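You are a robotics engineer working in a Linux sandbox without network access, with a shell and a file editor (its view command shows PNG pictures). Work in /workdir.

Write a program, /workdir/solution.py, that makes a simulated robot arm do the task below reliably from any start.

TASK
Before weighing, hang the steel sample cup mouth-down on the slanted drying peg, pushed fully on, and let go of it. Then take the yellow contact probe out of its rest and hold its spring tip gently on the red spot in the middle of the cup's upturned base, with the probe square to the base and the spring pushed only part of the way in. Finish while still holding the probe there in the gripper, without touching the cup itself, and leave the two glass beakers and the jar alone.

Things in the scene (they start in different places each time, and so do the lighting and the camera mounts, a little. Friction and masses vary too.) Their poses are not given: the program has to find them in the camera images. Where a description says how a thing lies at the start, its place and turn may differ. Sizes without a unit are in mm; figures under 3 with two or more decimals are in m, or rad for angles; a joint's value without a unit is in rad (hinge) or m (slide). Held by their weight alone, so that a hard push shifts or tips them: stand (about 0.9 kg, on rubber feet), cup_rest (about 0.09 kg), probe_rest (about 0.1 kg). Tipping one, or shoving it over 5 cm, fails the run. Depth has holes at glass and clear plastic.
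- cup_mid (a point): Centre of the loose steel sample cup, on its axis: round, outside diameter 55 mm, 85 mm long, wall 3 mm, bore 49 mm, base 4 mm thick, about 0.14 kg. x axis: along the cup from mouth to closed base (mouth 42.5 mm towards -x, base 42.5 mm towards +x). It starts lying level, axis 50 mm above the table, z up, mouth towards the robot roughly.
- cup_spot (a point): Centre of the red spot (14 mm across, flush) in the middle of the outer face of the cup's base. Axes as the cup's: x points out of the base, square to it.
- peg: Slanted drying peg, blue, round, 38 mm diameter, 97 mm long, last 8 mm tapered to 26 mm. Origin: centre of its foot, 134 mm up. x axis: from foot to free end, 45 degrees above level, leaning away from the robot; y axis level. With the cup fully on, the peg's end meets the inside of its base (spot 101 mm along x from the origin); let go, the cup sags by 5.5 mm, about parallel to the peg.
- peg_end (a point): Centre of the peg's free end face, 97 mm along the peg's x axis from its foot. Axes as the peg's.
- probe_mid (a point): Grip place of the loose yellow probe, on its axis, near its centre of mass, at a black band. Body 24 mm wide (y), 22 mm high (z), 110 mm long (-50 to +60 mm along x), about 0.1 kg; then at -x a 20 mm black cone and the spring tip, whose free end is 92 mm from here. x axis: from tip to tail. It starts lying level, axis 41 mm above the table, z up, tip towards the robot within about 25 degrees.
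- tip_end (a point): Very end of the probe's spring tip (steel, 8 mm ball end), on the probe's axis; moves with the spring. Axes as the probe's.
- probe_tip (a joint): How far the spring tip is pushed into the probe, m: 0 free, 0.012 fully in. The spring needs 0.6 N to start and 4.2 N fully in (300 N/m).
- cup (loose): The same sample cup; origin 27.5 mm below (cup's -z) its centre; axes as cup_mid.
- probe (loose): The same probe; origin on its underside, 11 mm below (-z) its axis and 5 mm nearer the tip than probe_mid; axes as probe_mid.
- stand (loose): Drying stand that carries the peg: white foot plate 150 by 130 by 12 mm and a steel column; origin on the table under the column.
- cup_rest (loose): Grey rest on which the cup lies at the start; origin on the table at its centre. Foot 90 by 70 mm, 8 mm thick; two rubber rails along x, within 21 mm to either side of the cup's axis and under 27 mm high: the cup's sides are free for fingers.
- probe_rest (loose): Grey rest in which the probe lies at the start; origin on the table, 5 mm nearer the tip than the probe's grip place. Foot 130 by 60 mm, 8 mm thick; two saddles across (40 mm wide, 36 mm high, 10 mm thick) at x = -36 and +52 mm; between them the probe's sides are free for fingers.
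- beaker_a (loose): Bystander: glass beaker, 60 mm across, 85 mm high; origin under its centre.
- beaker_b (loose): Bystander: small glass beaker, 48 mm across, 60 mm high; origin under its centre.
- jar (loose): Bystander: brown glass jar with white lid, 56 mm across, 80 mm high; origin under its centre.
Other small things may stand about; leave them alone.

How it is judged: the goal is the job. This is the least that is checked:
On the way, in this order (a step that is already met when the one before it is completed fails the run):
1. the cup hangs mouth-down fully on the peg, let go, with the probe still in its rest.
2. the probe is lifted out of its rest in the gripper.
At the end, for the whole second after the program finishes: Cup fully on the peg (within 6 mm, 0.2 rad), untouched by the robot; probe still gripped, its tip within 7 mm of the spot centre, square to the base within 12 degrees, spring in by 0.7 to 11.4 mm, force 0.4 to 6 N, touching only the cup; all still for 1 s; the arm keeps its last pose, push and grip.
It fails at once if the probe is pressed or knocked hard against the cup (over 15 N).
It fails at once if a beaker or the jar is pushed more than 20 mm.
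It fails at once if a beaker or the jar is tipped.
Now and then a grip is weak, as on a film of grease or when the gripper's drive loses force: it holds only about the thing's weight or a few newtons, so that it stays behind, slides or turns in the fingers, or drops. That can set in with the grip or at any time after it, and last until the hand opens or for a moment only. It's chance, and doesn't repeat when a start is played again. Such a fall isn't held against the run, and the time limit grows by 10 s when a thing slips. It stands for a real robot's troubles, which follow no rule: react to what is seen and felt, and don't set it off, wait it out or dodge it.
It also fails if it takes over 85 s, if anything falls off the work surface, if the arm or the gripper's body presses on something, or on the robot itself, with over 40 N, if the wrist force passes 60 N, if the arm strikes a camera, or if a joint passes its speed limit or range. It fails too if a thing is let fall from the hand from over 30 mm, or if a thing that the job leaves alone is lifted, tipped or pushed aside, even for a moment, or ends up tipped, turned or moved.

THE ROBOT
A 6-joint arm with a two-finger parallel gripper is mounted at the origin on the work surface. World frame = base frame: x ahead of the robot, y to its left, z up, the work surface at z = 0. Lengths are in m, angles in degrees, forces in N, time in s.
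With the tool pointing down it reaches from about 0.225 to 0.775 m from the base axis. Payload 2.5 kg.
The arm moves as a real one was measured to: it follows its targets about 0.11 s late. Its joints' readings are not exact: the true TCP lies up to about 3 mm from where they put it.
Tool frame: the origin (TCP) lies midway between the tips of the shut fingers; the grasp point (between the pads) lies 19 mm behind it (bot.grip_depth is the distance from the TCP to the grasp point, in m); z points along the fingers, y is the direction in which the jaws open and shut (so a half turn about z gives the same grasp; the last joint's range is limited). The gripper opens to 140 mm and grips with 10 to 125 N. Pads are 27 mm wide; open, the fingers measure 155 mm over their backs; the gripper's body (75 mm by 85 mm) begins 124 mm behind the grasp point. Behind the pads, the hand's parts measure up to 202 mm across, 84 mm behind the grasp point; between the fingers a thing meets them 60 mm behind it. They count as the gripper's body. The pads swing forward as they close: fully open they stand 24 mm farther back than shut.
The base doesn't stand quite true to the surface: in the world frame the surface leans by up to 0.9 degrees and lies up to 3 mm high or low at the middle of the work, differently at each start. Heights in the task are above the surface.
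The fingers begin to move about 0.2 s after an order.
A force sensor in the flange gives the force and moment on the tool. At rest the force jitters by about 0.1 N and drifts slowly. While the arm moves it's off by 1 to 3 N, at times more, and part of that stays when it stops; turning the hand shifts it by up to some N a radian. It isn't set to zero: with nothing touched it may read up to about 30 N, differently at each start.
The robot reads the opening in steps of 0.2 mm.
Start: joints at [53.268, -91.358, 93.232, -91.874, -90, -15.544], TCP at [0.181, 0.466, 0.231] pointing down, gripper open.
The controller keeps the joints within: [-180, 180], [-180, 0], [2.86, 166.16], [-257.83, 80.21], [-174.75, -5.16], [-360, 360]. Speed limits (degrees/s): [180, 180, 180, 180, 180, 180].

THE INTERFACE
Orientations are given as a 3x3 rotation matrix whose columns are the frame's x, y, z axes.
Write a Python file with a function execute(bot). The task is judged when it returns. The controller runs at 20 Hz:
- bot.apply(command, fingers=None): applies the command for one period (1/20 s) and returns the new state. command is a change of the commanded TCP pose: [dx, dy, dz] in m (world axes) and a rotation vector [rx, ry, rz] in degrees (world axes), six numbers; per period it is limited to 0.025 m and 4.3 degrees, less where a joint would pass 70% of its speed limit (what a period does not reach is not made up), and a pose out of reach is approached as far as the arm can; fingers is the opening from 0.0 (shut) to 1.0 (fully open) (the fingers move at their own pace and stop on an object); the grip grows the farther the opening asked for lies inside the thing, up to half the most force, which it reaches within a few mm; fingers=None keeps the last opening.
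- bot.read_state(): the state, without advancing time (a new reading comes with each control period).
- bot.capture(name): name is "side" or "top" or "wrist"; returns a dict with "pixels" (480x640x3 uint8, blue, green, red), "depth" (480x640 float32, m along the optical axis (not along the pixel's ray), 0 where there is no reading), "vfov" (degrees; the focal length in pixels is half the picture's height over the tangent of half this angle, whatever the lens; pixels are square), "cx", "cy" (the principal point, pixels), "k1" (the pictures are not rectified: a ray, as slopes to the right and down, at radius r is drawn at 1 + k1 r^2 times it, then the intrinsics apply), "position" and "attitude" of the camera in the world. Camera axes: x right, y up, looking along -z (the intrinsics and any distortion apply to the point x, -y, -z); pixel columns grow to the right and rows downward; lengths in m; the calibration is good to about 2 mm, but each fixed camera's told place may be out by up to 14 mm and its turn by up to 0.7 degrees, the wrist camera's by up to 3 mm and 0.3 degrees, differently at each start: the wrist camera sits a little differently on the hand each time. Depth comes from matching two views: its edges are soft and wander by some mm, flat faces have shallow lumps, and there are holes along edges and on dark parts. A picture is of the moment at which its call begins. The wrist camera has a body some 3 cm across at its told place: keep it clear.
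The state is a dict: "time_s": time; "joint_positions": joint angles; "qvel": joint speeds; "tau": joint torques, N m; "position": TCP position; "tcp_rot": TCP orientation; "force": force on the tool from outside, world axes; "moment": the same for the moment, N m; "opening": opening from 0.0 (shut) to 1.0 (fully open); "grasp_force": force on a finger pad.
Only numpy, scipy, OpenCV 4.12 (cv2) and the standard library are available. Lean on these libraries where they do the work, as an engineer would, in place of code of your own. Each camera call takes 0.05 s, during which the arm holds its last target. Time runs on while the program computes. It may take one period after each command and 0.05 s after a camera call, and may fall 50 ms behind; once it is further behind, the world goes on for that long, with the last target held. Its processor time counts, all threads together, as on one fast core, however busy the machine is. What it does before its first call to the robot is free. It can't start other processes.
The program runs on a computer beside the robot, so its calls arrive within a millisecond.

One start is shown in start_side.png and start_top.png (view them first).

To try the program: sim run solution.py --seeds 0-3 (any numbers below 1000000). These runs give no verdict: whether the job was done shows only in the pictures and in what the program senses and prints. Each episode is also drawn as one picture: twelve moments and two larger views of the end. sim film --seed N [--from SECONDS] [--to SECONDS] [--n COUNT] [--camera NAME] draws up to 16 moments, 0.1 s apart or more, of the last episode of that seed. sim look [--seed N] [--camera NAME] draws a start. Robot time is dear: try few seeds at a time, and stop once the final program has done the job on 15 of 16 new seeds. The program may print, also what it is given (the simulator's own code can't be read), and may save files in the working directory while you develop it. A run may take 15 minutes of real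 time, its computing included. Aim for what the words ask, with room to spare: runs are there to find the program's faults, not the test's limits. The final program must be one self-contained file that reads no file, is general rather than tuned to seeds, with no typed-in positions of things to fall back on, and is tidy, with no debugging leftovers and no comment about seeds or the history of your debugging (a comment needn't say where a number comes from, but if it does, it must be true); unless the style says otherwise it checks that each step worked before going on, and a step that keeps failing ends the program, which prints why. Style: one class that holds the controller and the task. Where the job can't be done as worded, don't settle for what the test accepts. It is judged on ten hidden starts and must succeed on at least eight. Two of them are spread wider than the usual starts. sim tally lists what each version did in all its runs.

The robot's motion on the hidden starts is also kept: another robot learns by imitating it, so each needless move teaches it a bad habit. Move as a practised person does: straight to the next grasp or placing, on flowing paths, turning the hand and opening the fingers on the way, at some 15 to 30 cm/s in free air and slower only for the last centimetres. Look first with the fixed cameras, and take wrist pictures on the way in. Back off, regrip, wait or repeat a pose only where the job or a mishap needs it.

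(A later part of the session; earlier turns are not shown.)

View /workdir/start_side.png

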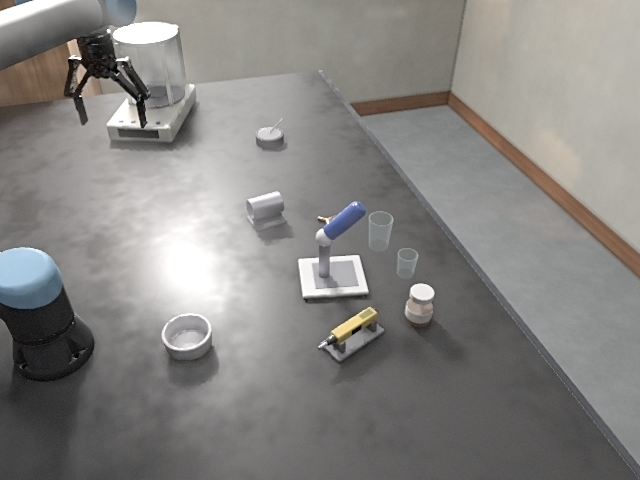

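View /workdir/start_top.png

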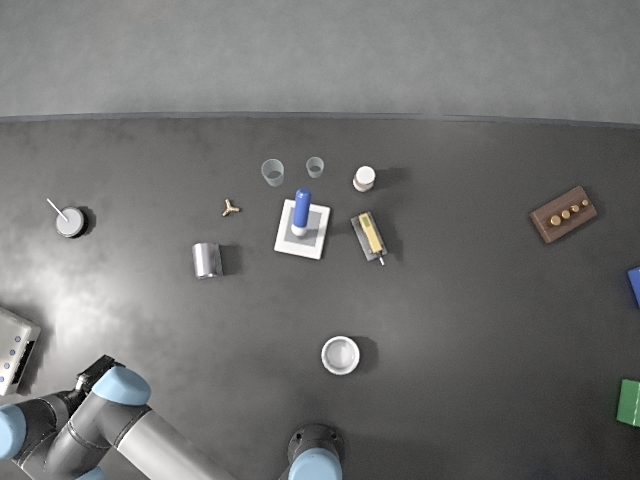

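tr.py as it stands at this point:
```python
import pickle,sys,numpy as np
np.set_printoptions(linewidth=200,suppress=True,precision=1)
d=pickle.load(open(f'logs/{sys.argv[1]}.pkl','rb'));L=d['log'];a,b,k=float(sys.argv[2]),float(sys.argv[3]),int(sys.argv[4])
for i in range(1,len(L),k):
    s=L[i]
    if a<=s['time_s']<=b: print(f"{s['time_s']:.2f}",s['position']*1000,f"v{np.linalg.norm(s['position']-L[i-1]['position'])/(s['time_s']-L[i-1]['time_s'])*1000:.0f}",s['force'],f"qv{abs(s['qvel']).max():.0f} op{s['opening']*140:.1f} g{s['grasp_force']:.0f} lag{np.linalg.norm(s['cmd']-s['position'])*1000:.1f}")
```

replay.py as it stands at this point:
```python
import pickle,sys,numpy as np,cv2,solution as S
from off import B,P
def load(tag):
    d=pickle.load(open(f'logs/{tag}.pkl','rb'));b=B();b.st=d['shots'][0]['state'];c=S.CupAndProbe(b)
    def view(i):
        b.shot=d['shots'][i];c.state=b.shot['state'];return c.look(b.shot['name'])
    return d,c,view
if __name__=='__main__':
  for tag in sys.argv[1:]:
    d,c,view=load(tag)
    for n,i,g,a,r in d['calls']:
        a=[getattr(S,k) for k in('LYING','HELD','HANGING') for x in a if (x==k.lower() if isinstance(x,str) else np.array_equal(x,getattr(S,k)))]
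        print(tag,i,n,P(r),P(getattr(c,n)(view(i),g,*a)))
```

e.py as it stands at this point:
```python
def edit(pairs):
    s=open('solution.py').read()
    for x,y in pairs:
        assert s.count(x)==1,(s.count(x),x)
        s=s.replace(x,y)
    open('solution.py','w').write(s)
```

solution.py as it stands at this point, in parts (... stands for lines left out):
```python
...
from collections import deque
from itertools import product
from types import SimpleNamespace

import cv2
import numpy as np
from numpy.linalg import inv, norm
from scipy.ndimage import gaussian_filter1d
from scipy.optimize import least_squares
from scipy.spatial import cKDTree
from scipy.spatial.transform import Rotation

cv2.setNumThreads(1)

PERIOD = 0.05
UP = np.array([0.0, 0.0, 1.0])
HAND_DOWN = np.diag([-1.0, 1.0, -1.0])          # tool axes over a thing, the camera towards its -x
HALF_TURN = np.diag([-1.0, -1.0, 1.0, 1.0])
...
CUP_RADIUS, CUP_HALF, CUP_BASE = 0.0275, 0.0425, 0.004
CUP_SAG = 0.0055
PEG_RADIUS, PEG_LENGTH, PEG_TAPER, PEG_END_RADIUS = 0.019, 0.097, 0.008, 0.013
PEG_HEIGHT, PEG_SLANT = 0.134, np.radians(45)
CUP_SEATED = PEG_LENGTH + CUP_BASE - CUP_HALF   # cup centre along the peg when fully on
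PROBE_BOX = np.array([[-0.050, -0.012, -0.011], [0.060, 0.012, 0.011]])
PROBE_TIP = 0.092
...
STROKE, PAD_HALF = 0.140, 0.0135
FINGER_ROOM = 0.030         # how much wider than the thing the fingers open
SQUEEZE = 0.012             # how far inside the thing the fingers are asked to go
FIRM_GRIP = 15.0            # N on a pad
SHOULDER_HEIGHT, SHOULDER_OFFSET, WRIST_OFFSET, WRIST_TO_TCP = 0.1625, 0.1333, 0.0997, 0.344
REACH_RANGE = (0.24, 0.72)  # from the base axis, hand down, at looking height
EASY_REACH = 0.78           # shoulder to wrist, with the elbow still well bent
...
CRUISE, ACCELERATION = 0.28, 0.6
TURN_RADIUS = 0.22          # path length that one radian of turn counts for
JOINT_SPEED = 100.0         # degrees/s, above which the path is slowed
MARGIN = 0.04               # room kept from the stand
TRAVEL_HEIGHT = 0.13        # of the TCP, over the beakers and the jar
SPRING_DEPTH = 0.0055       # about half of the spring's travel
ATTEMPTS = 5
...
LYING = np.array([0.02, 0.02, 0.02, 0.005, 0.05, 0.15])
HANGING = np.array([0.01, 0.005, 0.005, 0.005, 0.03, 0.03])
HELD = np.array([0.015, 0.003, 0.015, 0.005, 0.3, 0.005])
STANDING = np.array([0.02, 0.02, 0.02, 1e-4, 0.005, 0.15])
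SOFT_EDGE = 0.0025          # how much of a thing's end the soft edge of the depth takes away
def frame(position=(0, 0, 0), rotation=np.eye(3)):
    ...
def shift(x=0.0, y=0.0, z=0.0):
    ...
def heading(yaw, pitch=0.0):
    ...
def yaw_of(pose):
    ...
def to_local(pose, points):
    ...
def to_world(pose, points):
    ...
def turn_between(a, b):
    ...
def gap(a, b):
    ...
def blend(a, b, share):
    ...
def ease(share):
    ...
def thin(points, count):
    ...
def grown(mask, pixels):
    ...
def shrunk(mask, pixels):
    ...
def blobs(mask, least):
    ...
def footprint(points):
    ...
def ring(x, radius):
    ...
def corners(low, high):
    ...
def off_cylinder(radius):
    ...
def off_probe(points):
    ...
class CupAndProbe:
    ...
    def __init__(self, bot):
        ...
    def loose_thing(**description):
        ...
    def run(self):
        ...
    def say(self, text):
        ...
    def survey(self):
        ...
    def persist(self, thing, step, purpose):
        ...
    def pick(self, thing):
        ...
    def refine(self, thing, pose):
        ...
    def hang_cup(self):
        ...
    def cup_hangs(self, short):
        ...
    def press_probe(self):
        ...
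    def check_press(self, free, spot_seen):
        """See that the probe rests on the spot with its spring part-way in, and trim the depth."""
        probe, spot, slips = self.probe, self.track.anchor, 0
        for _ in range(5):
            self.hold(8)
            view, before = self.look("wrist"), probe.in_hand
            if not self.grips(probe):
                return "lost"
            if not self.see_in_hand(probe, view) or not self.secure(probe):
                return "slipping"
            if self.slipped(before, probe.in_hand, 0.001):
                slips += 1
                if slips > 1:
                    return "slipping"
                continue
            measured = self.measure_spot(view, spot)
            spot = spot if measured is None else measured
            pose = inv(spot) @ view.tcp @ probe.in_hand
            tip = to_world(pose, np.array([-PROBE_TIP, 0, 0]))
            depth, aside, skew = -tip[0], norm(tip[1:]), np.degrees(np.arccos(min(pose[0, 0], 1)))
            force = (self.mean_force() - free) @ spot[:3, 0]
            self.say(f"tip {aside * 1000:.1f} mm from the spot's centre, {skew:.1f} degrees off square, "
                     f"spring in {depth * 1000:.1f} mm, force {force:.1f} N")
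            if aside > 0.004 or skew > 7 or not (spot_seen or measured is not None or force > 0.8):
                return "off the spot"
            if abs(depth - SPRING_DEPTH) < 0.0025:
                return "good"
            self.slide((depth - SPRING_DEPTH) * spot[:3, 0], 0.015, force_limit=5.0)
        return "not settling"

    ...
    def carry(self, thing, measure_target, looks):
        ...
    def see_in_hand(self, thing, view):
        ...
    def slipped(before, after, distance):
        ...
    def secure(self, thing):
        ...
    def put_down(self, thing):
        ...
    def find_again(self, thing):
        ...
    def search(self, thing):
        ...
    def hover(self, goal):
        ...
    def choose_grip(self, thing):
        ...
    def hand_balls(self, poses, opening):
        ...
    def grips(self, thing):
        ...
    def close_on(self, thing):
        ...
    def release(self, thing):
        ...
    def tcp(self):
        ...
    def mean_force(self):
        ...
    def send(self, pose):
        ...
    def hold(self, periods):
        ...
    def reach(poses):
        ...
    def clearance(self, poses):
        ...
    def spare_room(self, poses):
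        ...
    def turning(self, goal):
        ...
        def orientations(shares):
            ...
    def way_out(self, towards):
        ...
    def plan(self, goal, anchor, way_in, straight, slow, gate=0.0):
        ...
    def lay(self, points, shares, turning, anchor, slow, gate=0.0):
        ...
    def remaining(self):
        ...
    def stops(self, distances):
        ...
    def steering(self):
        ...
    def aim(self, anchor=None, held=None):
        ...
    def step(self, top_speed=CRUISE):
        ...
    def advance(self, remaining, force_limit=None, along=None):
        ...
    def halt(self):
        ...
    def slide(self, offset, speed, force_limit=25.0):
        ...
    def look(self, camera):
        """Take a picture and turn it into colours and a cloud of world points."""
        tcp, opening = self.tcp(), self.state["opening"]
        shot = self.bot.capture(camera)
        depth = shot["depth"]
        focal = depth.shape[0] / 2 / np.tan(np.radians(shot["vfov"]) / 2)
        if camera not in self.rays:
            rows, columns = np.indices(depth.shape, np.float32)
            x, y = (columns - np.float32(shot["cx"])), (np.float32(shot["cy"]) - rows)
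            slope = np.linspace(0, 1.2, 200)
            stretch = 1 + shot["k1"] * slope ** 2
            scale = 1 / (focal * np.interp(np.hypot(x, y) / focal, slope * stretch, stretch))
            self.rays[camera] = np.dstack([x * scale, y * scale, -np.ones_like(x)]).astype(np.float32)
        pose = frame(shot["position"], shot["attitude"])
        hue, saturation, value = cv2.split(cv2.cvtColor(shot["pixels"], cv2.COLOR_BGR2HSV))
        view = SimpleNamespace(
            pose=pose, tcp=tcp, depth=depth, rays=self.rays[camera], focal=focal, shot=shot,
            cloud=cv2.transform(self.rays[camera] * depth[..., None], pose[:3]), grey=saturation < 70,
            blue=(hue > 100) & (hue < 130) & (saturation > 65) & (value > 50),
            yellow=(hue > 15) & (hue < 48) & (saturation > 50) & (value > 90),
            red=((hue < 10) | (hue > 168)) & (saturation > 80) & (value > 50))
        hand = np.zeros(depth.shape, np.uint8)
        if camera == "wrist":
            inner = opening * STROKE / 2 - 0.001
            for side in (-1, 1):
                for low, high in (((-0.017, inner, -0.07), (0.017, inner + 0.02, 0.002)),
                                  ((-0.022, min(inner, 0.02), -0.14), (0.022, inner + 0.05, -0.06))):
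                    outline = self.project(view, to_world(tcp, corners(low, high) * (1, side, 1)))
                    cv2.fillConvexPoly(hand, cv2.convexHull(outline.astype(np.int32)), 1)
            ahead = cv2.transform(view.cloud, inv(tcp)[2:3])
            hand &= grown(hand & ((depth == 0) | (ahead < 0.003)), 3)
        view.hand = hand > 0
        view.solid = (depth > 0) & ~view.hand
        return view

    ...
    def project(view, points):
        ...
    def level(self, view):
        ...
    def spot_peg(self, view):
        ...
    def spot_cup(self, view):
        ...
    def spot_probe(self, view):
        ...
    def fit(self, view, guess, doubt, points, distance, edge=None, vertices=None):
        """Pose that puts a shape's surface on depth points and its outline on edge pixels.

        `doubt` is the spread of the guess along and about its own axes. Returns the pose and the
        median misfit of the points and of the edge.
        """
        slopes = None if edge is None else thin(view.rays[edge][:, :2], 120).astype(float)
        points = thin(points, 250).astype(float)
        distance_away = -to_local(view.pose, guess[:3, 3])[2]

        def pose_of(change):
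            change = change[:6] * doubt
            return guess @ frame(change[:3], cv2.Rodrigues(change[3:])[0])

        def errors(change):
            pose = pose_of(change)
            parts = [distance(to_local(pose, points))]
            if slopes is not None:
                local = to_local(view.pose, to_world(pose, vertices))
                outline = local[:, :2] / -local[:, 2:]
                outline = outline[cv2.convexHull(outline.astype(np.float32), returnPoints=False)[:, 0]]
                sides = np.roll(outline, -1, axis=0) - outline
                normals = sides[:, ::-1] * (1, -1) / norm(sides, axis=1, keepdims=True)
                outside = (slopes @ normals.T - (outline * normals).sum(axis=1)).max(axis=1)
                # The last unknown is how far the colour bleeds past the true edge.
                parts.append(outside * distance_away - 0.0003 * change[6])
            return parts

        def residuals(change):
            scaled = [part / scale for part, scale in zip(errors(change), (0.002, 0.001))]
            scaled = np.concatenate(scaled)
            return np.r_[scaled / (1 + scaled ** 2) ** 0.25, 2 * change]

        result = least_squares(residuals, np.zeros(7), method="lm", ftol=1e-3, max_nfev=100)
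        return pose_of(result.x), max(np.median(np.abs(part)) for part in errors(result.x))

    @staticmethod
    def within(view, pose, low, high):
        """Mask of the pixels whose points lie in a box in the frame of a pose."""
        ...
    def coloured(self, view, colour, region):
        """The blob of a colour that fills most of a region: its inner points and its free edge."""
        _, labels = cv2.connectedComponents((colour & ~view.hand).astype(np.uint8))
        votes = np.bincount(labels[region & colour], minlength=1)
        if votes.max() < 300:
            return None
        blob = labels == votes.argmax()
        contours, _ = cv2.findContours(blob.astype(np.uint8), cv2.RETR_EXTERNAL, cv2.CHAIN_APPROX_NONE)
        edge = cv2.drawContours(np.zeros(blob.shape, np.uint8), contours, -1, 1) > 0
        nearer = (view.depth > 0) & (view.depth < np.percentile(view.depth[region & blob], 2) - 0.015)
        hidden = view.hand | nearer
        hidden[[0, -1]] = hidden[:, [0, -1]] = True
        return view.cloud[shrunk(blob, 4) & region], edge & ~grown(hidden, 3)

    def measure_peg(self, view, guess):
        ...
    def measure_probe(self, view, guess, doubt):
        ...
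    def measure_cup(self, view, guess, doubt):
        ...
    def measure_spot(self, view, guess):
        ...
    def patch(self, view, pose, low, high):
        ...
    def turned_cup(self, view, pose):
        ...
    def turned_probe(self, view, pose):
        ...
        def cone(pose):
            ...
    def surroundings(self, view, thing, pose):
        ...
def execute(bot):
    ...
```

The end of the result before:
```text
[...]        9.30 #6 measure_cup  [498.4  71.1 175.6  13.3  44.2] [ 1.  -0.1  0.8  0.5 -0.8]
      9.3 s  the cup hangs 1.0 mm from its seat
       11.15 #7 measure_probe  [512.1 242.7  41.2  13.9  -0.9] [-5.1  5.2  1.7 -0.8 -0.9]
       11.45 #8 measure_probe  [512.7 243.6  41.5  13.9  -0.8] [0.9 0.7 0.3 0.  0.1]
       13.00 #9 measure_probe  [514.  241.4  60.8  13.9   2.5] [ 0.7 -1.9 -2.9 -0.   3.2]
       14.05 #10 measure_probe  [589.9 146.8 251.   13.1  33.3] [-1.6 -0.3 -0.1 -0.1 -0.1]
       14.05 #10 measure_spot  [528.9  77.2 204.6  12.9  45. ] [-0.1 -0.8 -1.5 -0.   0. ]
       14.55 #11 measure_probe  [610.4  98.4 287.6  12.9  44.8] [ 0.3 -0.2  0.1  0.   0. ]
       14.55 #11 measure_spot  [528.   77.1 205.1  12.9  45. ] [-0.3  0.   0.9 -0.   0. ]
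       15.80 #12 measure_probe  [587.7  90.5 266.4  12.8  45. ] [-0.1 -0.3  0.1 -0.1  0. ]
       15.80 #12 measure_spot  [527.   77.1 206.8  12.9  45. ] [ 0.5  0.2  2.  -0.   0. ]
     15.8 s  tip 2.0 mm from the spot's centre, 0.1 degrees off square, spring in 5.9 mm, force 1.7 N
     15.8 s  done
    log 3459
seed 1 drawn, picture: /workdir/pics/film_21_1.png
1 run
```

```bash
cd /workdir; python3 tr.py 3459 12 13.3 1; sim run dev.py --seeds 2-6 | grep -v drawn
```

```text
12.00 [511.  243.2  37.3] v87 [ 1.7  2.6 -6.5] qv12 op53.9 g0 lag4.1
12.05 [509.7 242.9  34.1] v70 [ 1.3  3.  -5.4] qv10 op53.9 g0 lag3.6
12.10 [508.5 242.6  31.2] v63 [ 1.6  3.6 -6.2] qv9 op53.9 g0 lag3.4
12.15 [507.4 242.3  28.5] v58 [ 1.2  3.4 -6.4] qv8 op53.9 g0 lag3.2
12.20 [506.6 242.1  26.6] v42 [ 1.1  3.9 -6.3] qv5 op53.9 g0 lag1.6
12.25 [506.1 242.   25.4] v25 [ 1.2  3.8 -5.7] qv3 op53.9 g0 lag1.2
12.30 [505.9 241.9  24.7] v15 [ 1.   3.8 -5. ] qv2 op53.9 g0 lag0.6
12.35 [505.7 241.9  24.4] v8 [ 1.2  3.  -5.3] qv1 op53.9 g0 lag0.2
12.40 [505.7 241.9  24.2] v3 [ 1.1  3.  -5.1] qv0 op53.9 g0 lag0.1
12.45 [505.7 241.9  24.2] v1 [ 1.1  3.1 -4.9] qv0 op53.9 g0 lag0.0
12.50 [505.7 241.9  24.2] v0 [ 1.1  3.5 -5.2] qv0 op44.2 g0 lag0.0
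12.55 [505.7 241.9  24.2] v0 [ 1.   3.3 -5. ] qv0 op31.7 g0 lag0.0
12.60 [505.8 241.9  24.3] v4 [-0.4  2.9 -3.1] qv1 op21.9 g62 lag0.2
12.65 [505.9 241.9  24.4] v2 [ 1.6  4.3 -1.4] qv0 op21.9 g62 lag0.3
12.70 [505.8 241.9  24.4] v1 [ 1.5  4.1 -4. ] qv1 op21.9 g62 lag0.3
12.75 [505.6 241.9  24.8] v9 [ 0.2  3.5 -7.2] qv3 op21.9 g61 lag0.9
12.80 [505.5 241.8  26.3] v30 [ 1.   3.6 -8. ] qv6 op21.9 g61 lag2.4
12.85 [505.4 241.8  29.1] v58 [ 1.6  4.1 -7.8] qv9 op22.6 g45 lag4.0
12.90 [505.5 241.8  33.5] v87 [ 2.4  4.  -8.1] qv13 op23.4 g15 lag5.6
12.95 [505.6 241.7  39.3] v116 [ 1.5  3.9 -7.5] qv15 op21.6 g67 lag7.3
13.00 [506.  241.4  46.6] v145 [ 1.1  2.7 -7.5] qv14 op21.6 g67 lag8.9
13.10 [508.2 239.9  61.2] v149 [ 0.5  4.2 -7.2] qv9 op21.6 g67 lag4.1
13.15 [508.9 238.6  67.8] v135 [-0.2  4.1 -8.5] qv19 op21.6 g67 lag9.2
13.20 [510.7 236.6  77.3] v197 [ 0.3  4.3 -7.5] qv25 op21.6 g67 lag12.7
13.25 [513.7 233.9  88.4] v237 [ 2.9  5.6 -6.9] qv16 op21.6 g67 lag14.0
13.30 [517.5 230.3  99.5] v246 [ 1.7  5.  -6.8] qv21 op21.6 g67 lag13.9
seed 2: ran (16.8 s)
  peaks (forces smoothed over 0.04 s; joint_speed as a share of its limit): {'wrist_N': 7.08, 'joint_speed': 0.43}
  printed:
       3.35 #1 measure_cup  [ 586.6 -201.    46.5  -18.2    0.1] [-6.7 -5.3 -1.   0.6  0.1]
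       3.70 #2 measure_cup  [ 586.3 -201.2   46.8  -18.5   -0.2] [-0.2 -0.2  0.3 -0.3 -0.3]
       5.25 #3 measure_cup  [ 586.6 -200.1   68.3  -18.4    0. ] [ 0.3  0.2 -0.3  0.   0.1]
       6.20 #4 measure_cup  [632.  -66.6 212.1 -16.3  29.3] [0.1 0.2 0.  0.  0.1]
       6.20 #4 measure_peg  [532.6  65.6 136.  -13.4  45. ] [1.  0.4 1.9 1.2 0. ]
       6.65 #5 measure_cup  [649.6  15.  250.3 -13.5  42.9] [-0.3  0.1  0.1  0.  -0.2]
       6.65 #5 measure_peg  [532.4  65.7 136.8 -12.4  45. ] [0.5 0.1 0.7 0.7 0. ]
       8.70 #6 measure_cup  [576.5  56.1 175.2 -12.1  44.9] [ 0.5  0.1  0.7  0.3 -0.1]
      8.7 s  the cup hangs 0.5 mm from its seat
       10.35 #7 measure_probe  [541.  286.   44.    2.6   0.3] [-0.6  8.1  2.7  1.1  0.3]
       10.65 #8 measure_probe  [541.7 285.6  43.8   2.5   0.3] [ 0.7 -0.4 -0.3 -0.   0. ]
       12.20 #9 measure_probe  [542.1 286.4  65.8   2.6   0.4] [ 0.1  1.8 -0.1  0.1 -0. ]
       13.60 #10 measure_probe  [677.4  85.9 278.5  -9.7  37.2] [-0.  -1.2 -0.   0.2 -0.2]
       13.60 #10 measure_spot  [607.   48.7 204.3 -12.4  45. ] [ 0.2 -0.8 -1.6 -0.  -0. ]
       14.15 #11 measure_probe  [687.8  31.9 286.9 -12.2  45.1] [ 0.   0.1 -0.1  0.2  0.2]
       14.15 #11 measure_spot  [605.4  49.4 206.  -12.4  45. ] [ 0.   0.4  2.4 -0.  -0. ]
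       15.35 #12 measure_probe  [665.5  37.3 267.4 -12.2  45. ] [ 0.   1.   0.1  0.3 -0. ]
       15.35 #12 measure_spot  [604.6  49.2 207.3 -12.4  45. ] [ 0.4 -0.4  1.4 -0.  -0. ]
     15.3 s  tip 1.7 mm from the spot's centre, 0.3 degrees off square, spring in 5.6 mm, force 1.4 N
     15.3 s  done
    log 3449
seed 3: ran (17.35 s)
  peaks (forces smoothed over 0.04 s; joint_speed as a share of its limit): {'wrist_N': 9.01, 'joint_speed': 0.43}
  printed:
       3.20 #1 measure_cup  [ 475.3 -243.4   46.8  -24.5    0.7] [-5.7  5.1 -1.9  5.2  0.7]
       3.55 #2 measure_cup  [ 475.1 -243.1   46.7  -24.2    0.8] [-0.2  0.2 -0.1  0.3  0.1]
       5.10 #3 measure_cup  [ 476.  -242.3   68.2  -24.1    1. ] [ 0.2 -0.2 -0.3 -0.   0.1]
       6.45 #4 measure_cup  [662.8 -71.7 235.5  -4.4  33.1] [-0.2  0.   0.  -0.  -0.3]
       6.45 #4 measure_peg  [611.5   5.5 135.9   2.8  45. ] [ 5.8 -1.1 -3.1  0.1  0. ]
       6.95 #5 measure_cup  [728.9  -3.8 260.5   2.2  44.2] [ 0.1 -0.1 -0.1 -0.   0.1]
       6.95 #5 measure_peg  [611.6   5.7 136.4   2.8  45. ] [ 0.5  0.2  0.3 -0.   0. ]
       9.00 #6 measure_cup  [656.3   8.1 174.4   2.7  45.9] [-0.   0.2  0.7 -0.2  0.9]
      9.0 s  the cup hangs -0.0 mm from its seat
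       10.80 #7 measure_probe  [543.2 290.5  42.3  -9.5   1. ] [1.7 3.6 2.8 1.6 1. ]
       11.10 #8 measure_probe  [543.8 290.9  42.3  -9.6   1. ] [ 0.5  0.4 -0.  -0.   0. ]
       12.65 #9 measure_probe  [544.4 290.3  64.3  -9.3   1. ] [ 0.1  0.4 -0.   0.3 -0.1]
       14.15 #10 measure_probe  [732.4  78.7 267.7   1.   38.4] [-0.   1.3 -0.   0.2  0.1]
       14.15 #10 measure_spot  [686.8   9.  206.    2.8  45. ] [ 1.4 -0.6  0.8  0.   0. ]
       14.65 #11 measure_probe  [768.5  16.  288.5   2.9  44.8] [ 0.   0.2 -0.   0.2 -0.1]
       14.65 #11 measure_spot  [686.1   8.8 205.5   2.8  45. ] [-0.8 -0.1  0.1  0.   0. ]
       15.90 #12 measure_probe  [747.4  10.2 266.8   2.9  45. ] [-0.1 -1.6  0.   0.2 -0. ]
       15.90 #12 measure_spot  [685.2   9.1 206.6   2.8  45. ] [0.2 0.3 1.4 0.  0. ]
     15.9 s  tip 2.5 mm from the spot's centre, 0.2 degrees off square, spring in 5.5 mm, force 2.6 N
     15.9 s  done
    log 3423
seed 4: ran (16.9 s)
  peaks (forces smoothed over 0.04 s; joint_speed as a share of its limit): {'wrist_N': 7.98, 'joint_speed': 0.42}
  printed:
       3.60 #1 measure_cup  [ 555.1 -310.7   51.6  -10.7   -0.1] [12.3 -5.5  2.7  1.3 -0.1]
       3.90 #2 measure_cup  [ 554.7 -311.2   51.5  -11.1   -0.5] [-0.3 -0.6 -0.1 -0.4 -0.4]
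       5.45 #3 measure_cup  [ 555.5 -310.6   73.5  -11.1   -0.2] [ 0.6 -0.2  0.2  0.   0.2]
       6.35 #4 measure_cup  [ 626.8 -202.   208.6  -11.7   27.2] [-0.1  0.1 -0.  -0.  -0.1]
       6.35 #4 measure_peg  [554.6 -79.3 136.1 -11.8  45. ] [1.6 2.4 1.3 0.2 0. ]
       6.85 #5 measure_cup  [ 666.9 -123.3  250.9  -11.8   43.1] [-0.3 -0.   0.   0.  -0.1]
       6.85 #5 measure_peg  [555.1 -81.9 136.1 -10.6  45. ] [ 0.7 -2.5 -0.7  0.9  0. ]
       8.80 #6 measure_cup  [599.7 -90.3 174.7 -10.5  44.5] [ 1.  -0.1  0.8  0.1 -0.5]
      8.8 s  the cup hangs 1.0 mm from its seat
       10.55 #7 measure_probe  [600.5 160.5  42.2 -11.2  -0.1] [-6.   3.6  2.9  1.2 -0.1]
       10.85 #8 measure_probe  [601.4 160.2  42.2 -11.2  -0.3] [ 0.9 -0.1 -0.   0.1 -0.2]
       12.40 #9 measure_probe  [601.6 158.9  64.6 -11.3  -0.1] [ 0.1 -0.4  0.2 -0.1  0.1]
       13.70 #10 measure_probe  [695.2 -39.7 260.8 -10.7  35.7] [ 0.1  0.2 -0.  -0.1 -0.3]
       13.70 #10 measure_spot  [629.2 -96.7 205.2 -10.6  45. ] [ 0.4 -0.9  0.2 -0.   0. ]
       14.25 #11 measure_probe  [ 709.4 -110.   286.6  -10.8   45.1] [-0.  -0.2  0.  -0.3  0.2]
       14.25 #11 measure_spot  [628.7 -97.  205.2 -10.6  45. ] [-0.3 -0.3  0.3 -0.   0. ]
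       15.45 #12 measure_probe  [ 688.9 -108.7  266.6  -10.6   45.1] [-0.  -0.5  0.1 -0.1  0.1]
       15.45 #12 measure_spot  [628.  -96.5 206.5 -10.6  45. ] [ 0.3  0.3  1.5 -0.   0. ]
     15.4 s  tip 1.8 mm from the spot's centre, 0.2 degrees off square, spring in 5.6 mm, force 2.1 N
     15.4 s  done
    log 3454
seed 5: ran (16.05 s)
  peaks (forces smoothed over 0.04 s; joint_speed as a share of its limit): {'wrist_N': 8.21, 'joint_speed': 0.45}
  printed:
       1.90 #1 measure_cup  [447.4 345.2  53.7 -14.6  -0.3] [-3.7  5.4  4.7  1.3 -0.3]
       2.30 #2 measure_cup  [447.  344.7  53.5 -13.6  -0.4] [-0.2 -0.6 -0.2  1.  -0.1]
       3.80 #3 measure_cup  [448.2 344.4  75.  -13.6  -0.1] [ 0.2  0.8 -0.3  0.   0.2]
       5.30 #4 measure_cup  [680.2 143.  243.1  -9.5  35. ] [-0.3 -0.1 -0.1  0.  -0.1]
       5.30 #4 measure_peg  [635.6  77.6 135.7  -7.5  45. ] [ 7.8 -2.4 -5.4  0.6  0. ]
       5.75 #5 measure_cup  [748.4  77.6 260.7  -7.7  44.1] [0.1 0.1 0.1 0.  0.1]
       5.75 #5 measure_peg  [635.2  77.5 134.7  -7.4  45. ] [-1.  -0.1 -0.4  0.1  0. ]
       7.80 #6 measure_cup  [679.8  71.3 172.6  -7.   44.9] [ 0.1 -0.4  0.5  0.5 -0.1]
      7.8 s  the cup hangs 0.1 mm from its seat
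       9.60 #7 measure_probe  [ 584.3 -198.7   39.6  -18.5   -0.3] [ 6.9 -3.1  2.3  1.2 -0.3]
       9.90 #8 measure_probe  [ 584.5 -198.5   39.6  -18.7   -0.3] [ 0.1  0.3 -0.  -0.3  0. ]
       11.45 #9 measure_probe  [ 585.3 -197.1   61.4  -18.7   -0. ] [ 0.1  0.4 -0.3 -0.   0.1]
       12.85 #10 measure_probe  [754.   -9.1 261.8  -9.4  36.8] [ 0.3 -0.2 -0.   0.  -0.1]
       12.85 #10 measure_spot  [709.1  67.4 203.8  -7.4  45. ] [ 0.5 -0.1  1.2 -0.   0. ]
       13.40 #11 measure_probe  [790.2  55.9 285.   -7.4  44. ] [ 0.5  0.8 -0.7 -0.  -0.9]
       13.40 #11 measure_spot  [709.3  67.5 203.9  -7.4  45. ] [ 0.2  0.1 -0.1 -0.   0. ]
       14.60 #12 measure_probe  [770.   59.6 265.7  -7.4  45.6] [ 0.2 -0.   0.4  0.   0.5]
       14.60 #12 measure_spot  [708.5  67.9 205.4  -7.4  45. ] [ 0.4  0.3  1.7 -0.   0. ]
     14.6 s  tip 2.2 mm from the spot's centre, 0.6 degrees off square, spring in 5.4 mm, force 2.1 N
     14.6 s  done
    log 3463
seed 6: ran (15.95 s)
  peaks (forces smoothed over 0.04 s; joint_speed as a share of its limit): {'wrist_N': 6.83, 'joint_speed': 0.44}
  printed:
       2.55 #1 measure_cup  [565.4 265.2  54.2  15.   -0.8] [ 7.8  4.6  6.7 -0.2 -0.8]
       2.90 #2 measure_cup  [564.7 265.6  54.3  15.6  -0.5] [-0.6  0.5  0.1  0.6  0.2]
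       4.45 #3 measure_cup  [564.7 265.8  76.7  15.5  -0.4] [0.4 0.9 0.5 0.  0. ]
       5.25 #4 measure_cup  [604.1 172.5 200.9   6.2  24.2] [ 0.1 -0.3 -0.   0.  -0. ]
       5.25 #4 measure_peg  [512.   75.8 140.9  -2.8  45. ] [ 7.2 -3.1  2.5 -0.8  0. ]
       5.75 #5 measure_cup  [630.9  94.1 253.4  -1.6  41.8] [-0.5  0.2  0.1  0.   0. ]
       5.75 #5 measure_peg  [510.7  76.1 140.6  -3.7  45. ] [-1.1  0.3  0.7 -0.6  0. ]
       7.85 #6 measure_cup  [555.3  72.7 178.7  -3.2  44.4] [ 0.1 -0.5  0.8  0.8 -0.6]
      7.8 s  the cup hangs 0.1 mm from its seat
       9.65 #7 measure_probe  [ 500.8 -180.9   46.3    3.5   -0.7] [-0.5 -4.9  7.2 -0.3 -0.7]
       9.95 #8 measure_probe  [ 500.9 -180.    46.2    3.6   -0.6] [ 0.2  0.9 -0.1  0.   0.1]
       11.45 #9 measure_probe  [ 501.3 -177.9   68.6    3.7   -0.4] [0.  1.1 0.3 0.2 0.2]
       12.80 #10 measure_probe  [641.5   4.  269.2  -2.4  37.2] [ 0.1 -0.2  0.   0.  -0. ]
       12.80 #10 measure_spot  [585.3  70.7 208.5  -3.7  45. ] [-0.2  0.  -0.2  0.  -0. ]
       13.30 #11 measure_probe  [667.   62.4 290.6  -3.6  44.9] [-0.  -0.6 -0.   0.1 -0. ]
       13.30 #11 measure_spot  [585.1  70.5 209.4  -3.7  45. ] [ 0.5 -0.2  0.7  0.  -0. ]
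       14.50 #12 measure_probe  [646.2  66.5 270.8  -3.7  44.9] [-0.  -0.1  0.1  0.  -0.1]
       14.50 #12 measure_spot  [584.3  69.2 210.5  -3.7  45. ] [ 0.4 -1.4  1.3  0.  -0. ]
     14.5 s  tip 1.7 mm from the spot's centre, 0.1 degrees off square, spring in 5.6 mm, force 2.4 N
     14.5 s  done
    log 3829
5 run
```

```bash
cd /workdir; cat > ov.py <<'E'
from replay import *
im=[]
for a in sys.argv[1:]:
    t,i=map(int,a.split(':'))
    d,c,view=load(t);v=view(i);n,_,g,aa,r=[x for x in d['calls'] if x[1]==i and x[0]=='measure_probe'][0]
    r=c.measure_probe(v,g,*aa);print(P(S.inv(v.tcp)@r)[:3])
    reg=c.within(v,g,S.PROBE_BOX[0]-.03,S.PROBE_BOX[1]+.03);pts,e=c.coloured(v,v.yellow,reg)
    p=v.shot['pixels'].copy();p[e]=(0,0,255);p=cv2.resize(p,None,fx=3,fy=3,interpolation=0)
    cv2.polylines(p,[cv2.convexHull(np.int32(c.project(v,S.to_world(r,S.corners(*S.PROBE_BOX)))*3+1.5))],True,(0,255,0))
    im.append(p[240:1380,810:1170])
cv2.imwrite('m.png',np.hstack(im))
E
python3 ov.py 3423:9 3423:10 3423:11 3423:12 3459:9
```

View /workdir/m.png

```text
[  0.    0.4 -18.5]
[  0.    1.6 -18.5]
[  0.    1.8 -18.5]
[  0.1   0.2 -18.5]
[ -1.6  -1.9 -16.1]
```

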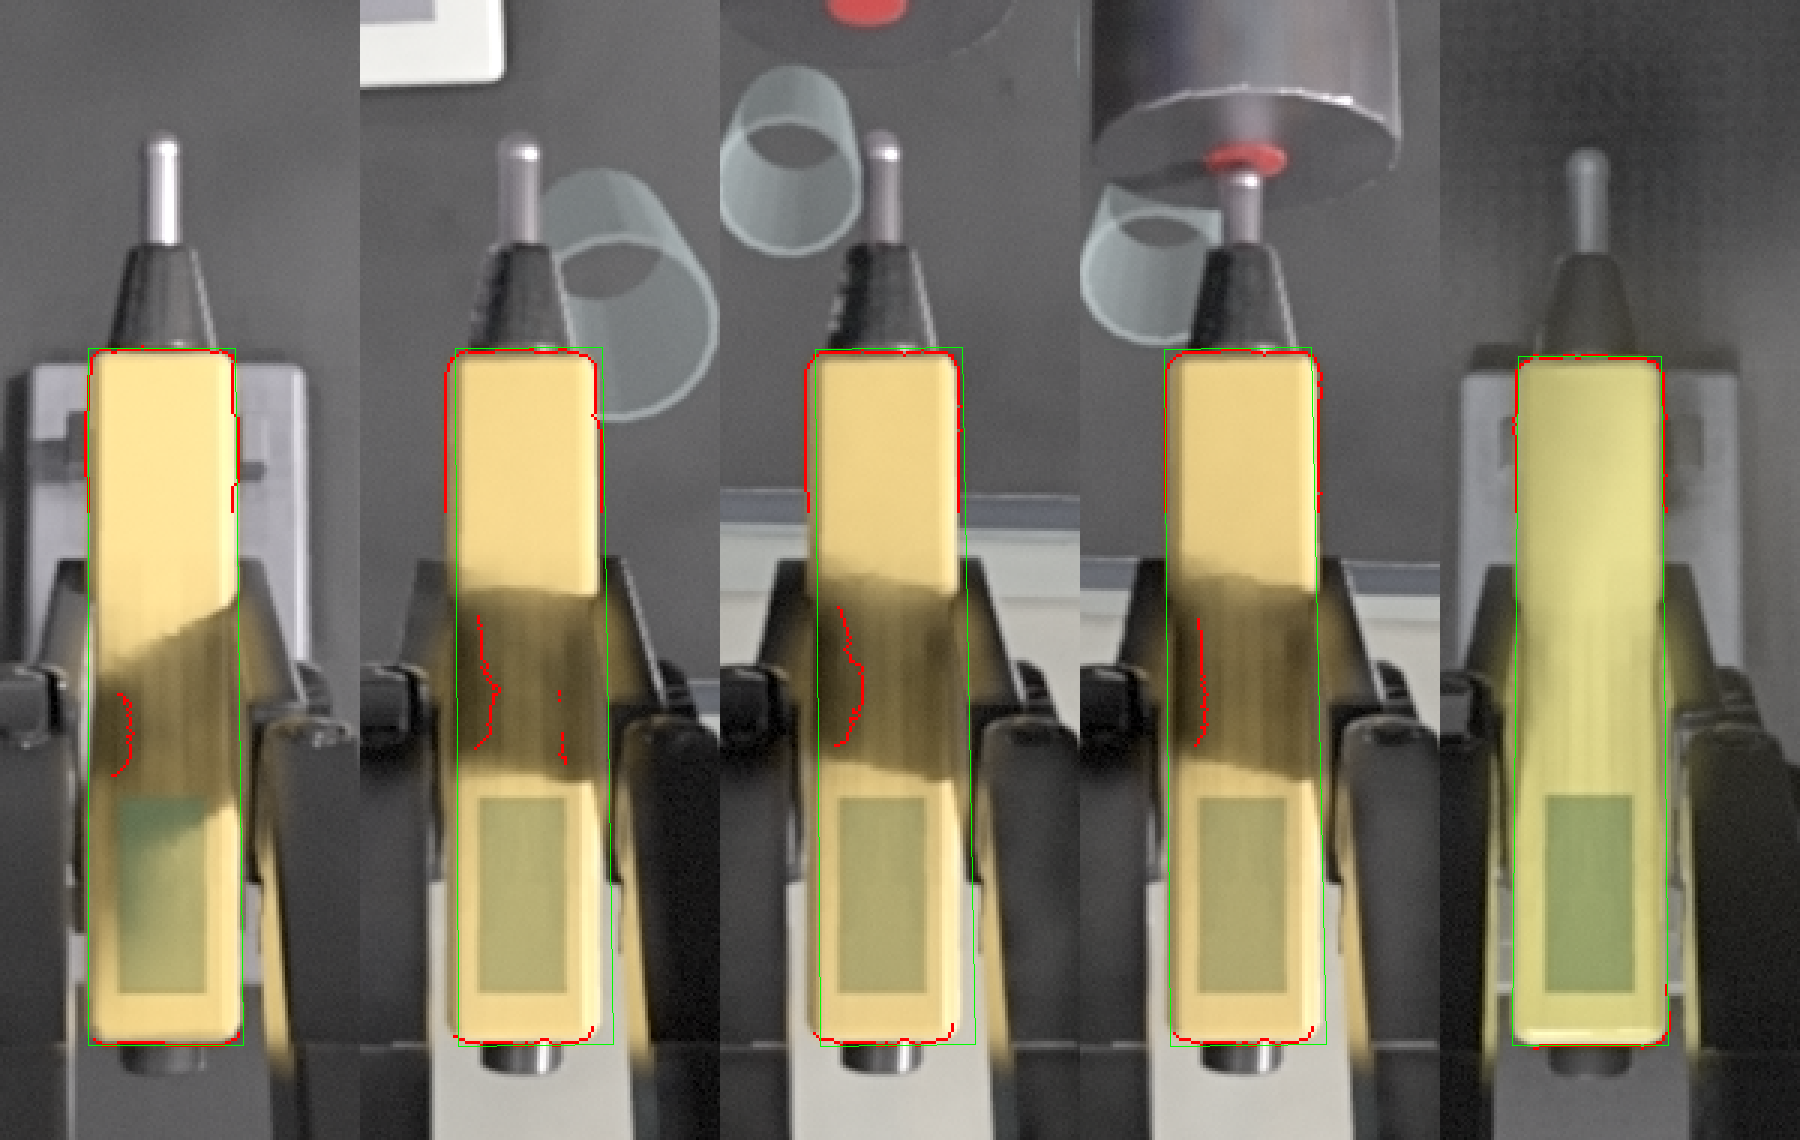

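```bash
cd /workdir; python3 - <<'EOF'
from e import edit
edit([('''        """The blob of a colour that fills most of a region: its inner points and its free edge."""''',
'''        """Inner points and free outline of a convex thing of one colour in a region, or None."""'''),
('''        blob = labels == votes.argmax()
        contours, _ = cv2.findContours(blob.astype(np.uint8), cv2.RETR_EXTERNAL, cv2.CHAIN_APPROX_NONE)
        edge = cv2.drawContours(np.zeros(blob.shape, np.uint8), contours, -1, 1) > 0
''','''        blob = np.isin(labels, np.nonzero(votes > 0.2 * votes.max())[0])
        # Shadows and glints cut into the blob, so only what lies on its hull counts as outline.
        hull = cv2.convexHull(cv2.findNonZero(blob.astype(np.uint8)))
        hull = cv2.fillConvexPoly(np.zeros(blob.shape, np.uint8), hull, 1) > 0
        edge = blob & ~shrunk(blob, 1) & ~shrunk(hull, 3)
'''),
('(saturation > 50) & (value > 90)','(saturation > 50) & (value > 70)'),
('votes = np.bincount(labels[region & colour], minlength=1)','votes = np.bincount(labels[region & colour & ~view.hand], minlength=1)'),
('aside > 0.004 or','aside > 0.0045 or'),
])
EOF
python3 ov.py 3423:9 3423:10 3423:11 3423:12 3459:9; python3 replay.py 3459 3454 3449 3423 3463 3829 | grep -v "cup\|spot"
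```

```text
[  0.   -0.1 -18.5]
[  0.    0.2 -18.4]
[ -0.1   0.6 -18.3]
[  0.    0.8 -18.4]
[ -1.5  -1.8 -16.1]
3459 4 measure_peg [453.4  61.9 136.   12.8  45. ] [453.4  62.  136.2  12.9  45. ]
3459 5 measure_peg [454.2  61.1 136.9  12.9  45. ] [454.4  60.9 137.   12.8  45. ]
3459 7 measure_probe [512.1 242.7  41.2  13.9  -0.9] [511.8 243.2  41.2  14.3  -0.8]
3459 8 measure_probe [512.7 243.6  41.5  13.9  -0.8] [512.4 243.5  41.5  13.9  -0.6]
3459 9 measure_probe [514.  241.4  60.8  13.9   2.5] [513.9 241.5  60.8  13.8   2.5]
3459 10 measure_probe [589.9 146.8 251.   13.1  33.3] [589.7 147.1 251.2  13.   33.6]
3459 11 measure_probe [610.4  98.4 287.6  12.9  44.8] [610.2  98.8 287.6  13.   44.9]
3459 12 measure_probe [587.7  90.5 266.4  12.8  45. ] [587.7  91.1 266.2  13.   45.1]
3454 4 measure_peg [554.6 -79.3 136.1 -11.8  45. ] [554.6 -80.1 135.9 -11.5  45. ]
3454 5 measure_peg [555.1 -81.9 136.1 -10.6  45. ] [555.4 -80.7 136.2 -11.3  45. ]
3454 7 measure_probe [600.5 160.5  42.2 -11.2  -0.1] [600.3 160.2  42.1 -11.   -0.5]
3454 8 measure_probe [601.4 160.2  42.2 -11.2  -0.3] [601.4 160.2  42.2 -11.2  -0.2]
3454 9 measure_probe [601.6 158.9  64.6 -11.3  -0.1] [601.6 159.   64.6 -11.2  -0. ]
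3454 10 measure_probe [695.2 -39.7 260.8 -10.7  35.7] [695.3 -39.4 261.1 -10.7  35.9]
3454 11 measure_probe [ 709.4 -110.   286.6  -10.8   45.1] [ 709.3 -109.7  286.4  -10.7   45. ]
3454 12 measure_probe [ 688.9 -108.7  266.6  -10.6   45.1] [ 688.9 -108.8  266.7  -10.7   45.1]
3449 4 measure_peg [532.6  65.6 136.  -13.4  45. ] [532.9  65.7 136.6 -13.1  45. ]
3449 5 measure_peg [532.4  65.7 136.8 -12.4  45. ] [532.8  66.3 137.1 -12.5  45. ]
3449 7 measure_probe [541.  286.   44.    2.6   0.3] [540.9 286.   44.    2.5   0.4]
3449 8 measure_probe [541.7 285.6  43.8   2.5   0.3] [541.5 285.4  43.9   2.5   0.3]
3449 9 measure_probe [542.1 286.4  65.8   2.6   0.4] [542.1 285.5  65.7   2.5   0.4]
3449 10 measure_probe [677.4  85.9 278.5  -9.7  37.2] [677.6  86.8 278.4  -9.8  37.3]
3449 11 measure_probe [687.8  31.9 286.9 -12.2  45.1] [688.   32.1 286.8 -12.4  44.8]
3449 12 measure_probe [665.5  37.3 267.4 -12.2  45. ] [665.4  36.6 267.3 -12.4  44.8]
3423 4 measure_peg [611.5   5.5 135.9   2.8  45. ] [611.5   5.4 135.9   3.   45. ]
3423 5 measure_peg [611.6   5.7 136.4   2.8  45. ] [611.6   4.7 136.3   3.3  45. ]
3423 7 measure_probe [543.2 290.5  42.3  -9.5   1. ] [543.2 290.8  42.3  -9.5   1. ]
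3423 8 measure_probe [543.8 290.9  42.3  -9.6   1. ] [543.8 290.8  42.3  -9.5   1. ]
3423 9 measure_probe [544.4 290.3  64.3  -9.3   1. ] [544.4 289.9  64.3  -9.6   1.1]
3423 10 measure_probe [732.4  78.7 267.7   1.   38.4] [732.5  77.3 267.6   0.9  38.2]
3423 11 measure_probe [768.5  16.  288.5   2.9  44.8] [768.7  14.8 288.4   2.7  44.4]
3423 12 measure_probe [747.4  10.2 266.8   2.9  45. ] [747.4  10.8 266.7   2.8  45. ]
3463 4 measure_peg [635.6  77.6 135.7  -7.5  45. ] [635.4  77.6 135.5  -7.5  45. ]
3463 5 measure_peg [635.2  77.5 134.7  -7.4  45. ] [635.1  76.9 134.6  -7.   45. ]
3463 7 measure_probe [ 584.3 -198.7   39.6  -18.5   -0.3] [ 584.6 -198.7   39.8  -18.5    0. ]
3463 8 measure_probe [ 584.5 -198.5   39.6  -18.7   -0.3] [ 584.5 -198.4   39.7  -18.5    0. ]
3463 9 measure_probe [ 585.3 -197.1   61.4  -18.7   -0. ] [ 585.2 -197.1   61.3  -18.7   -0.2]
3463 10 measure_probe [754.   -9.1 261.8  -9.4  36.8] [754.2  -8.3 261.6  -9.3  36.6]
3463 11 measure_probe [790.2  55.9 285.   -7.4  44. ] [789.4  56.  284.9  -7.3  44.9]
3463 12 measure_probe [770.   59.6 265.7  -7.4  45.6] [769.4  59.8 265.2  -7.3  45.8]
3829 4 measure_peg [512.   75.8 140.9  -2.8  45. ] [512.   75.8 140.9  -2.8  45. ]
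3829 5 measure_peg [510.7  76.1 140.6  -3.7  45. ] [510.7  75.8 140.6  -3.5  45. ]
3829 7 measure_probe [ 500.8 -180.9   46.3    3.5   -0.7] [ 500.8 -180.6   46.2    3.3   -0.8]
3829 8 measure_probe [ 500.9 -180.    46.2    3.6   -0.6] [ 501.  -180.1   46.1    3.8   -0.6]
3829 9 measure_probe [ 501.3 -177.9   68.6    3.7   -0.4] [ 501.3 -178.1   68.6    3.6   -0.4]
3829 10 measure_probe [641.5   4.  269.2  -2.4  37.2] [641.5   4.3 269.2  -2.4  37.2]
3829 11 measure_probe [667.   62.4 290.6  -3.6  44.9] [667.   62.8 290.6  -3.6  44.8]
3829 12 measure_probe [646.2  66.5 270.8  -3.7  44.9] [646.3  67.  270.8  -3.7  44.9]
```

```bash
cd /workdir; cat > conv.py <<'E'
from replay import *
import time,importlib
src=open('solution.py').read()
old_loss="scaled / (1 + scaled ** 2) ** 0.25"
old='method="lm", ftol=1e-3, max_nfev=100'
for name,ch in dict(base=[],tight=[(old,'method="lm", ftol=1e-5, max_nfev=300')],
  cauchy=[(old_loss,"np.sign(scaled)*np.sqrt(np.log1p(scaled**2))"),(old,'method="lm", ftol=1e-4, max_nfev=200')],
  step=[(old,'method="lm", ftol=1e-4, max_nfev=200'),('result = least_squares(residuals, np.zeros(7),','result = least_squares(residuals, np.zeros(7), jac=lambda c: approx_fprime(c, residuals, 1e-3),'),('import least_squares','import least_squares, approx_fprime')]).items():
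    s=src
    for a,b in ch: assert a in s; s=s.replace(a,b)
    M=type(sys)('M');exec(s,M.__dict__);dev=[];T=[];pg=[]
    for tag in (3454,3449,3423,3463,3829):
        d,c,view=load(tag);c=M.CupAndProbe(c.bot);R=[];G=[]
        for n,i,g,a,r in d['calls']:
            v=view(i);t=time.time()
            if n=='measure_probe' and i>=9: R.append(P(S.inv(v.tcp)@c.measure_probe(v,g,M.HELD)@S.shift(-.092))[:3]);T.append(time.time()-t)
            if n=='measure_peg': G.append(P(c.measure_peg(v,g)@S.shift(.097)))
        dev.append(np.ptp(R,axis=0));pg.append(np.ptp(G,axis=0))
    print(name,np.max(dev,0),np.mean(dev,0),'peg',np.max(pg,0),round(np.max(T),3))
E
OMP_NUM_THREADS=1 python3 conv.py
```

```text
base [0.5 1.1 0.5] [0.2 0.6 0.4] peg [1.3 1.3 0.8 0.6 0. ] 0.011
tight [0.5 1.1 0.5] [0.2 0.6 0.4] peg [1.3 1.3 0.8 0.6 0. ] 0.015
cauchy [0.4 1.1 0.5] [0.2 0.6 0.4] peg [1.3 1.4 0.8 0.6 0. ] 0.013
step [0.5 1.1 0.5] [0.2 0.6 0.4] peg [1.3 1.3 0.8 0.7 0. ] 0.028
```

```bash
cd /workdir; sed -i 's/probe.in_hand, 0.001)/probe.in_hand, 0.0015)/' solution.py; cat > mk.sh <<'E'
# usage: mk.sh name thing height mode
cat solution.py wrap.txt > $1; cat >> $1 <<EOF
def _fault(s,f):
    c=s.c;m=s.mem;st=s.bot.read_state()
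    if 't' not in m and c.carried is not None and c.carried.name=='$2' and st['position'][2]>$3:
        m['t']=st['time_s'];m['w']=c.carried.width;print('FAULT',m['t'])
    if 't' in m and 'over' not in m:
        if f*.14>m['w']: m['over']=1
        elif '$4'=='drop':
            if st['time_s']-m['t']<.3: return (m['w']+.004)/.14
        elif '$4'=='blip':
            if st['time_s']-m['t']<.07: return (m['w']+.0001)/.14
        else: return (m['w']+$5+0)/.14
    return f
EOF
E
bash mk.sh f1.py cup 0.15 drop 0; bash mk.sh f2.py probe 0.16 drop 0; sim run f1.py --seeds 7; sim run f2.py --seeds 8
```

```text
seed 7: ran (11.5 s)
  peaks (forces smoothed over 0.04 s; joint_speed as a share of its limit): {'wrist_N': 9.3, 'joint_speed': 0.44}
  printed:
       3.35 #1 measure_cup  [ 480.  -281.4   48.3  -13.4    0.4] [-3.1 -1.7 -0.5  3.5  0.4]
       3.70 #2 measure_cup  [ 479.6 -281.1   48.   -13.1    0.1] [-0.5  0.2 -0.2  0.4 -0.3]
       5.25 #3 measure_cup  [ 479.8 -280.9   69.7  -13.1    0.4] [ 0.1 -1.  -0.1  0.   0.2]
    FAULT 5.95
       6.40 #4 measure_cup  None 
       6.40 #4 measure_cup  None 
       6.40 #4 measure_cup  None 
       6.40 #4 measure_cup  None 
       6.40 #4 measure_cup  None 
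       6.40 #4 measure_cup  None 
      6.4 s  the grip on the cup has failed
       7.25 #6 measure_cup  None 
       10.05 #15 measure_cup  [ 627.4 -136.8   30.    -7.8    0.9] [-2.8 -0.2  3.5  1.4  0.9]
     10.1 s  found the cup again, 207 mm from its last place
    Traceback (most recent call last):
      File "/workdir/f1.py", line 1085, in execute
        try: c.run()
             ~~~~~^^
      File "/workdir/f1.py", line 199, in run
        self.persist(self.cup, self.hang_cup, "hang the cup on the peg")
        ~~~~~~~~~~~~^^^^^^^^^^^^^^^^^^^^^^^^^^^^^^^^^^^^^^^^^^^^^^^^^^^^
      File "/workdir/f1.py", line 223, in persist
        if (self.carried is thing or self.pick(thing)) and step():
                                     ~~~~~~~~~^^^^^^^
      File "/workdir/f1.py", line 229, in pick
        grip, opening = self.choose_grip(thing)
                        ~~~~~~~~~~~~~~~~^^^^^^^
      File "/workdir/f1.py", line 525, in choose_grip
        raise RuntimeError(f"the {thing.name} lies where the hand can't get at it safely")
    RuntimeError: the cup lies where the hand can't get at it safely
    
    log 3183
seed 7 drawn, picture: /workdir/pics/film_27_7.png
1 run
seed 8: ran (24.0 s)
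  peaks (forces smoothed over 0.04 s; joint_speed as a share of its limit): {'wrist_N': 9.32, 'joint_speed': 0.44}
  printed:
       2.55 #1 measure_cup  [548.8 288.9  49.1  15.8  -0.1] [ 2.2  9.5  0.4 -1.3 -0.1]
       2.90 #2 measure_cup  [548.4 289.5  49.3  15.9  -0.3] [-0.2  0.7  0.2  0.1 -0.1]
       4.40 #3 measure_cup  [548.8 287.9  71.2  15.9  -0. ] [-0.  -1.   0.1  0.   0.2]
       5.20 #4 measure_cup  [612.8 213.9 199.1  11.2  24.7] [-0.1 -0.2 -0.   0.   0. ]
       5.20 #4 measure_peg  [553.3 118.5 136.2   7.7  45. ] [ 8.3 -1.  -5.2  0.3  0. ]
       5.70 #5 measure_cup  [665.1 153.6 248.9   8.2  42. ] [-0.3  0.2  0.1  0.  -0.2]
       5.70 #5 measure_peg  [552.5 117.8 136.1   8.1  45. ] [-0.6 -0.5  0.6  0.3  0. ]
       7.75 #6 measure_cup  [596.9 123.8 174.3   8.5  44.7] [ 0.1 -0.3  0.8  0.5 -0.3]
      7.8 s  the cup hangs 0.1 mm from its seat
       10.00 #7 measure_probe  [ 475.7 -305.3   42.7  -19.4    0.3] [ 5.1 -3.1  1.6  0.5  0.3]
       10.30 #8 measure_probe  [ 476.3 -304.6   42.8  -18.5   -0.2] [ 0.4  0.8  0.1  0.9 -0.5]
       11.90 #9 measure_probe  [ 476.3 -304.8   65.1  -18.5    0. ] [ 0.2 -1.2  0.2 -0.   0.2]
    FAULT 12.7
     13.3 s  the grip on the probe has failed
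       14.15 #12 measure_probe  None 
       16.30 #17 measure_probe  [ 580.1 -123.2   14.7  -57.    -0.2] [ 2.4  0.3  1.6 -0.3 -0.2]
     16.3 s  found the probe again, 211 mm from its last place
       17.00 #18 measure_probe  [ 578.9 -121.8   13.7  -57.1   -0. ] [-1.8 -0.3 -1.  -0.1  0.1]
       17.45 #19 measure_probe  [ 578.6 -121.6   13.6  -56.9   -0.1] [-0.3 -0.  -0.1  0.2 -0.1]
       18.95 #20 measure_probe  [ 583.  -129.1   34.4  -56.9    0.1] [ 0.5 -0.3  0.2  0.   0.3]
       20.80 #21 measure_probe  [702.6  68.6 275.3  -2.4  37.7] [ 0.5 -0.9  0.  -0.  -0. ]
       20.80 #21 measure_spot  [626.9 128.7 203.7   8.1  45. ] [-0.2  0.7 -0.7  0.  -0. ]
       21.30 #22 measure_probe  [709.6 136.9 287.2   7.9  44.8] [ 0.  -0.1  0.2 -0.1 -0.1]
       21.30 #22 measure_spot  [626.4 128.4 204.7   8.1  45. ] [ 0.3 -0.3  1.1  0.  -0. ]
       22.55 #23 measure_probe  [687.1 137.5 266.    8.   45.1] [-0.   0.4 -0.1 -0.1  0. ]
       22.55 #23 measure_spot  [626.5 127.4 205.1   8.1  45. ] [ 0.2 -1.   0.4  0.  -0. ]
     22.6 s  tip 1.7 mm from the spot's centre, 0.1 degrees off square, spring in 5.4 mm, force 2.5 N
     22.6 s  done
    log 3720
seed 8 drawn, picture: /workdir/pics/film_28_8.png
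1 run
```

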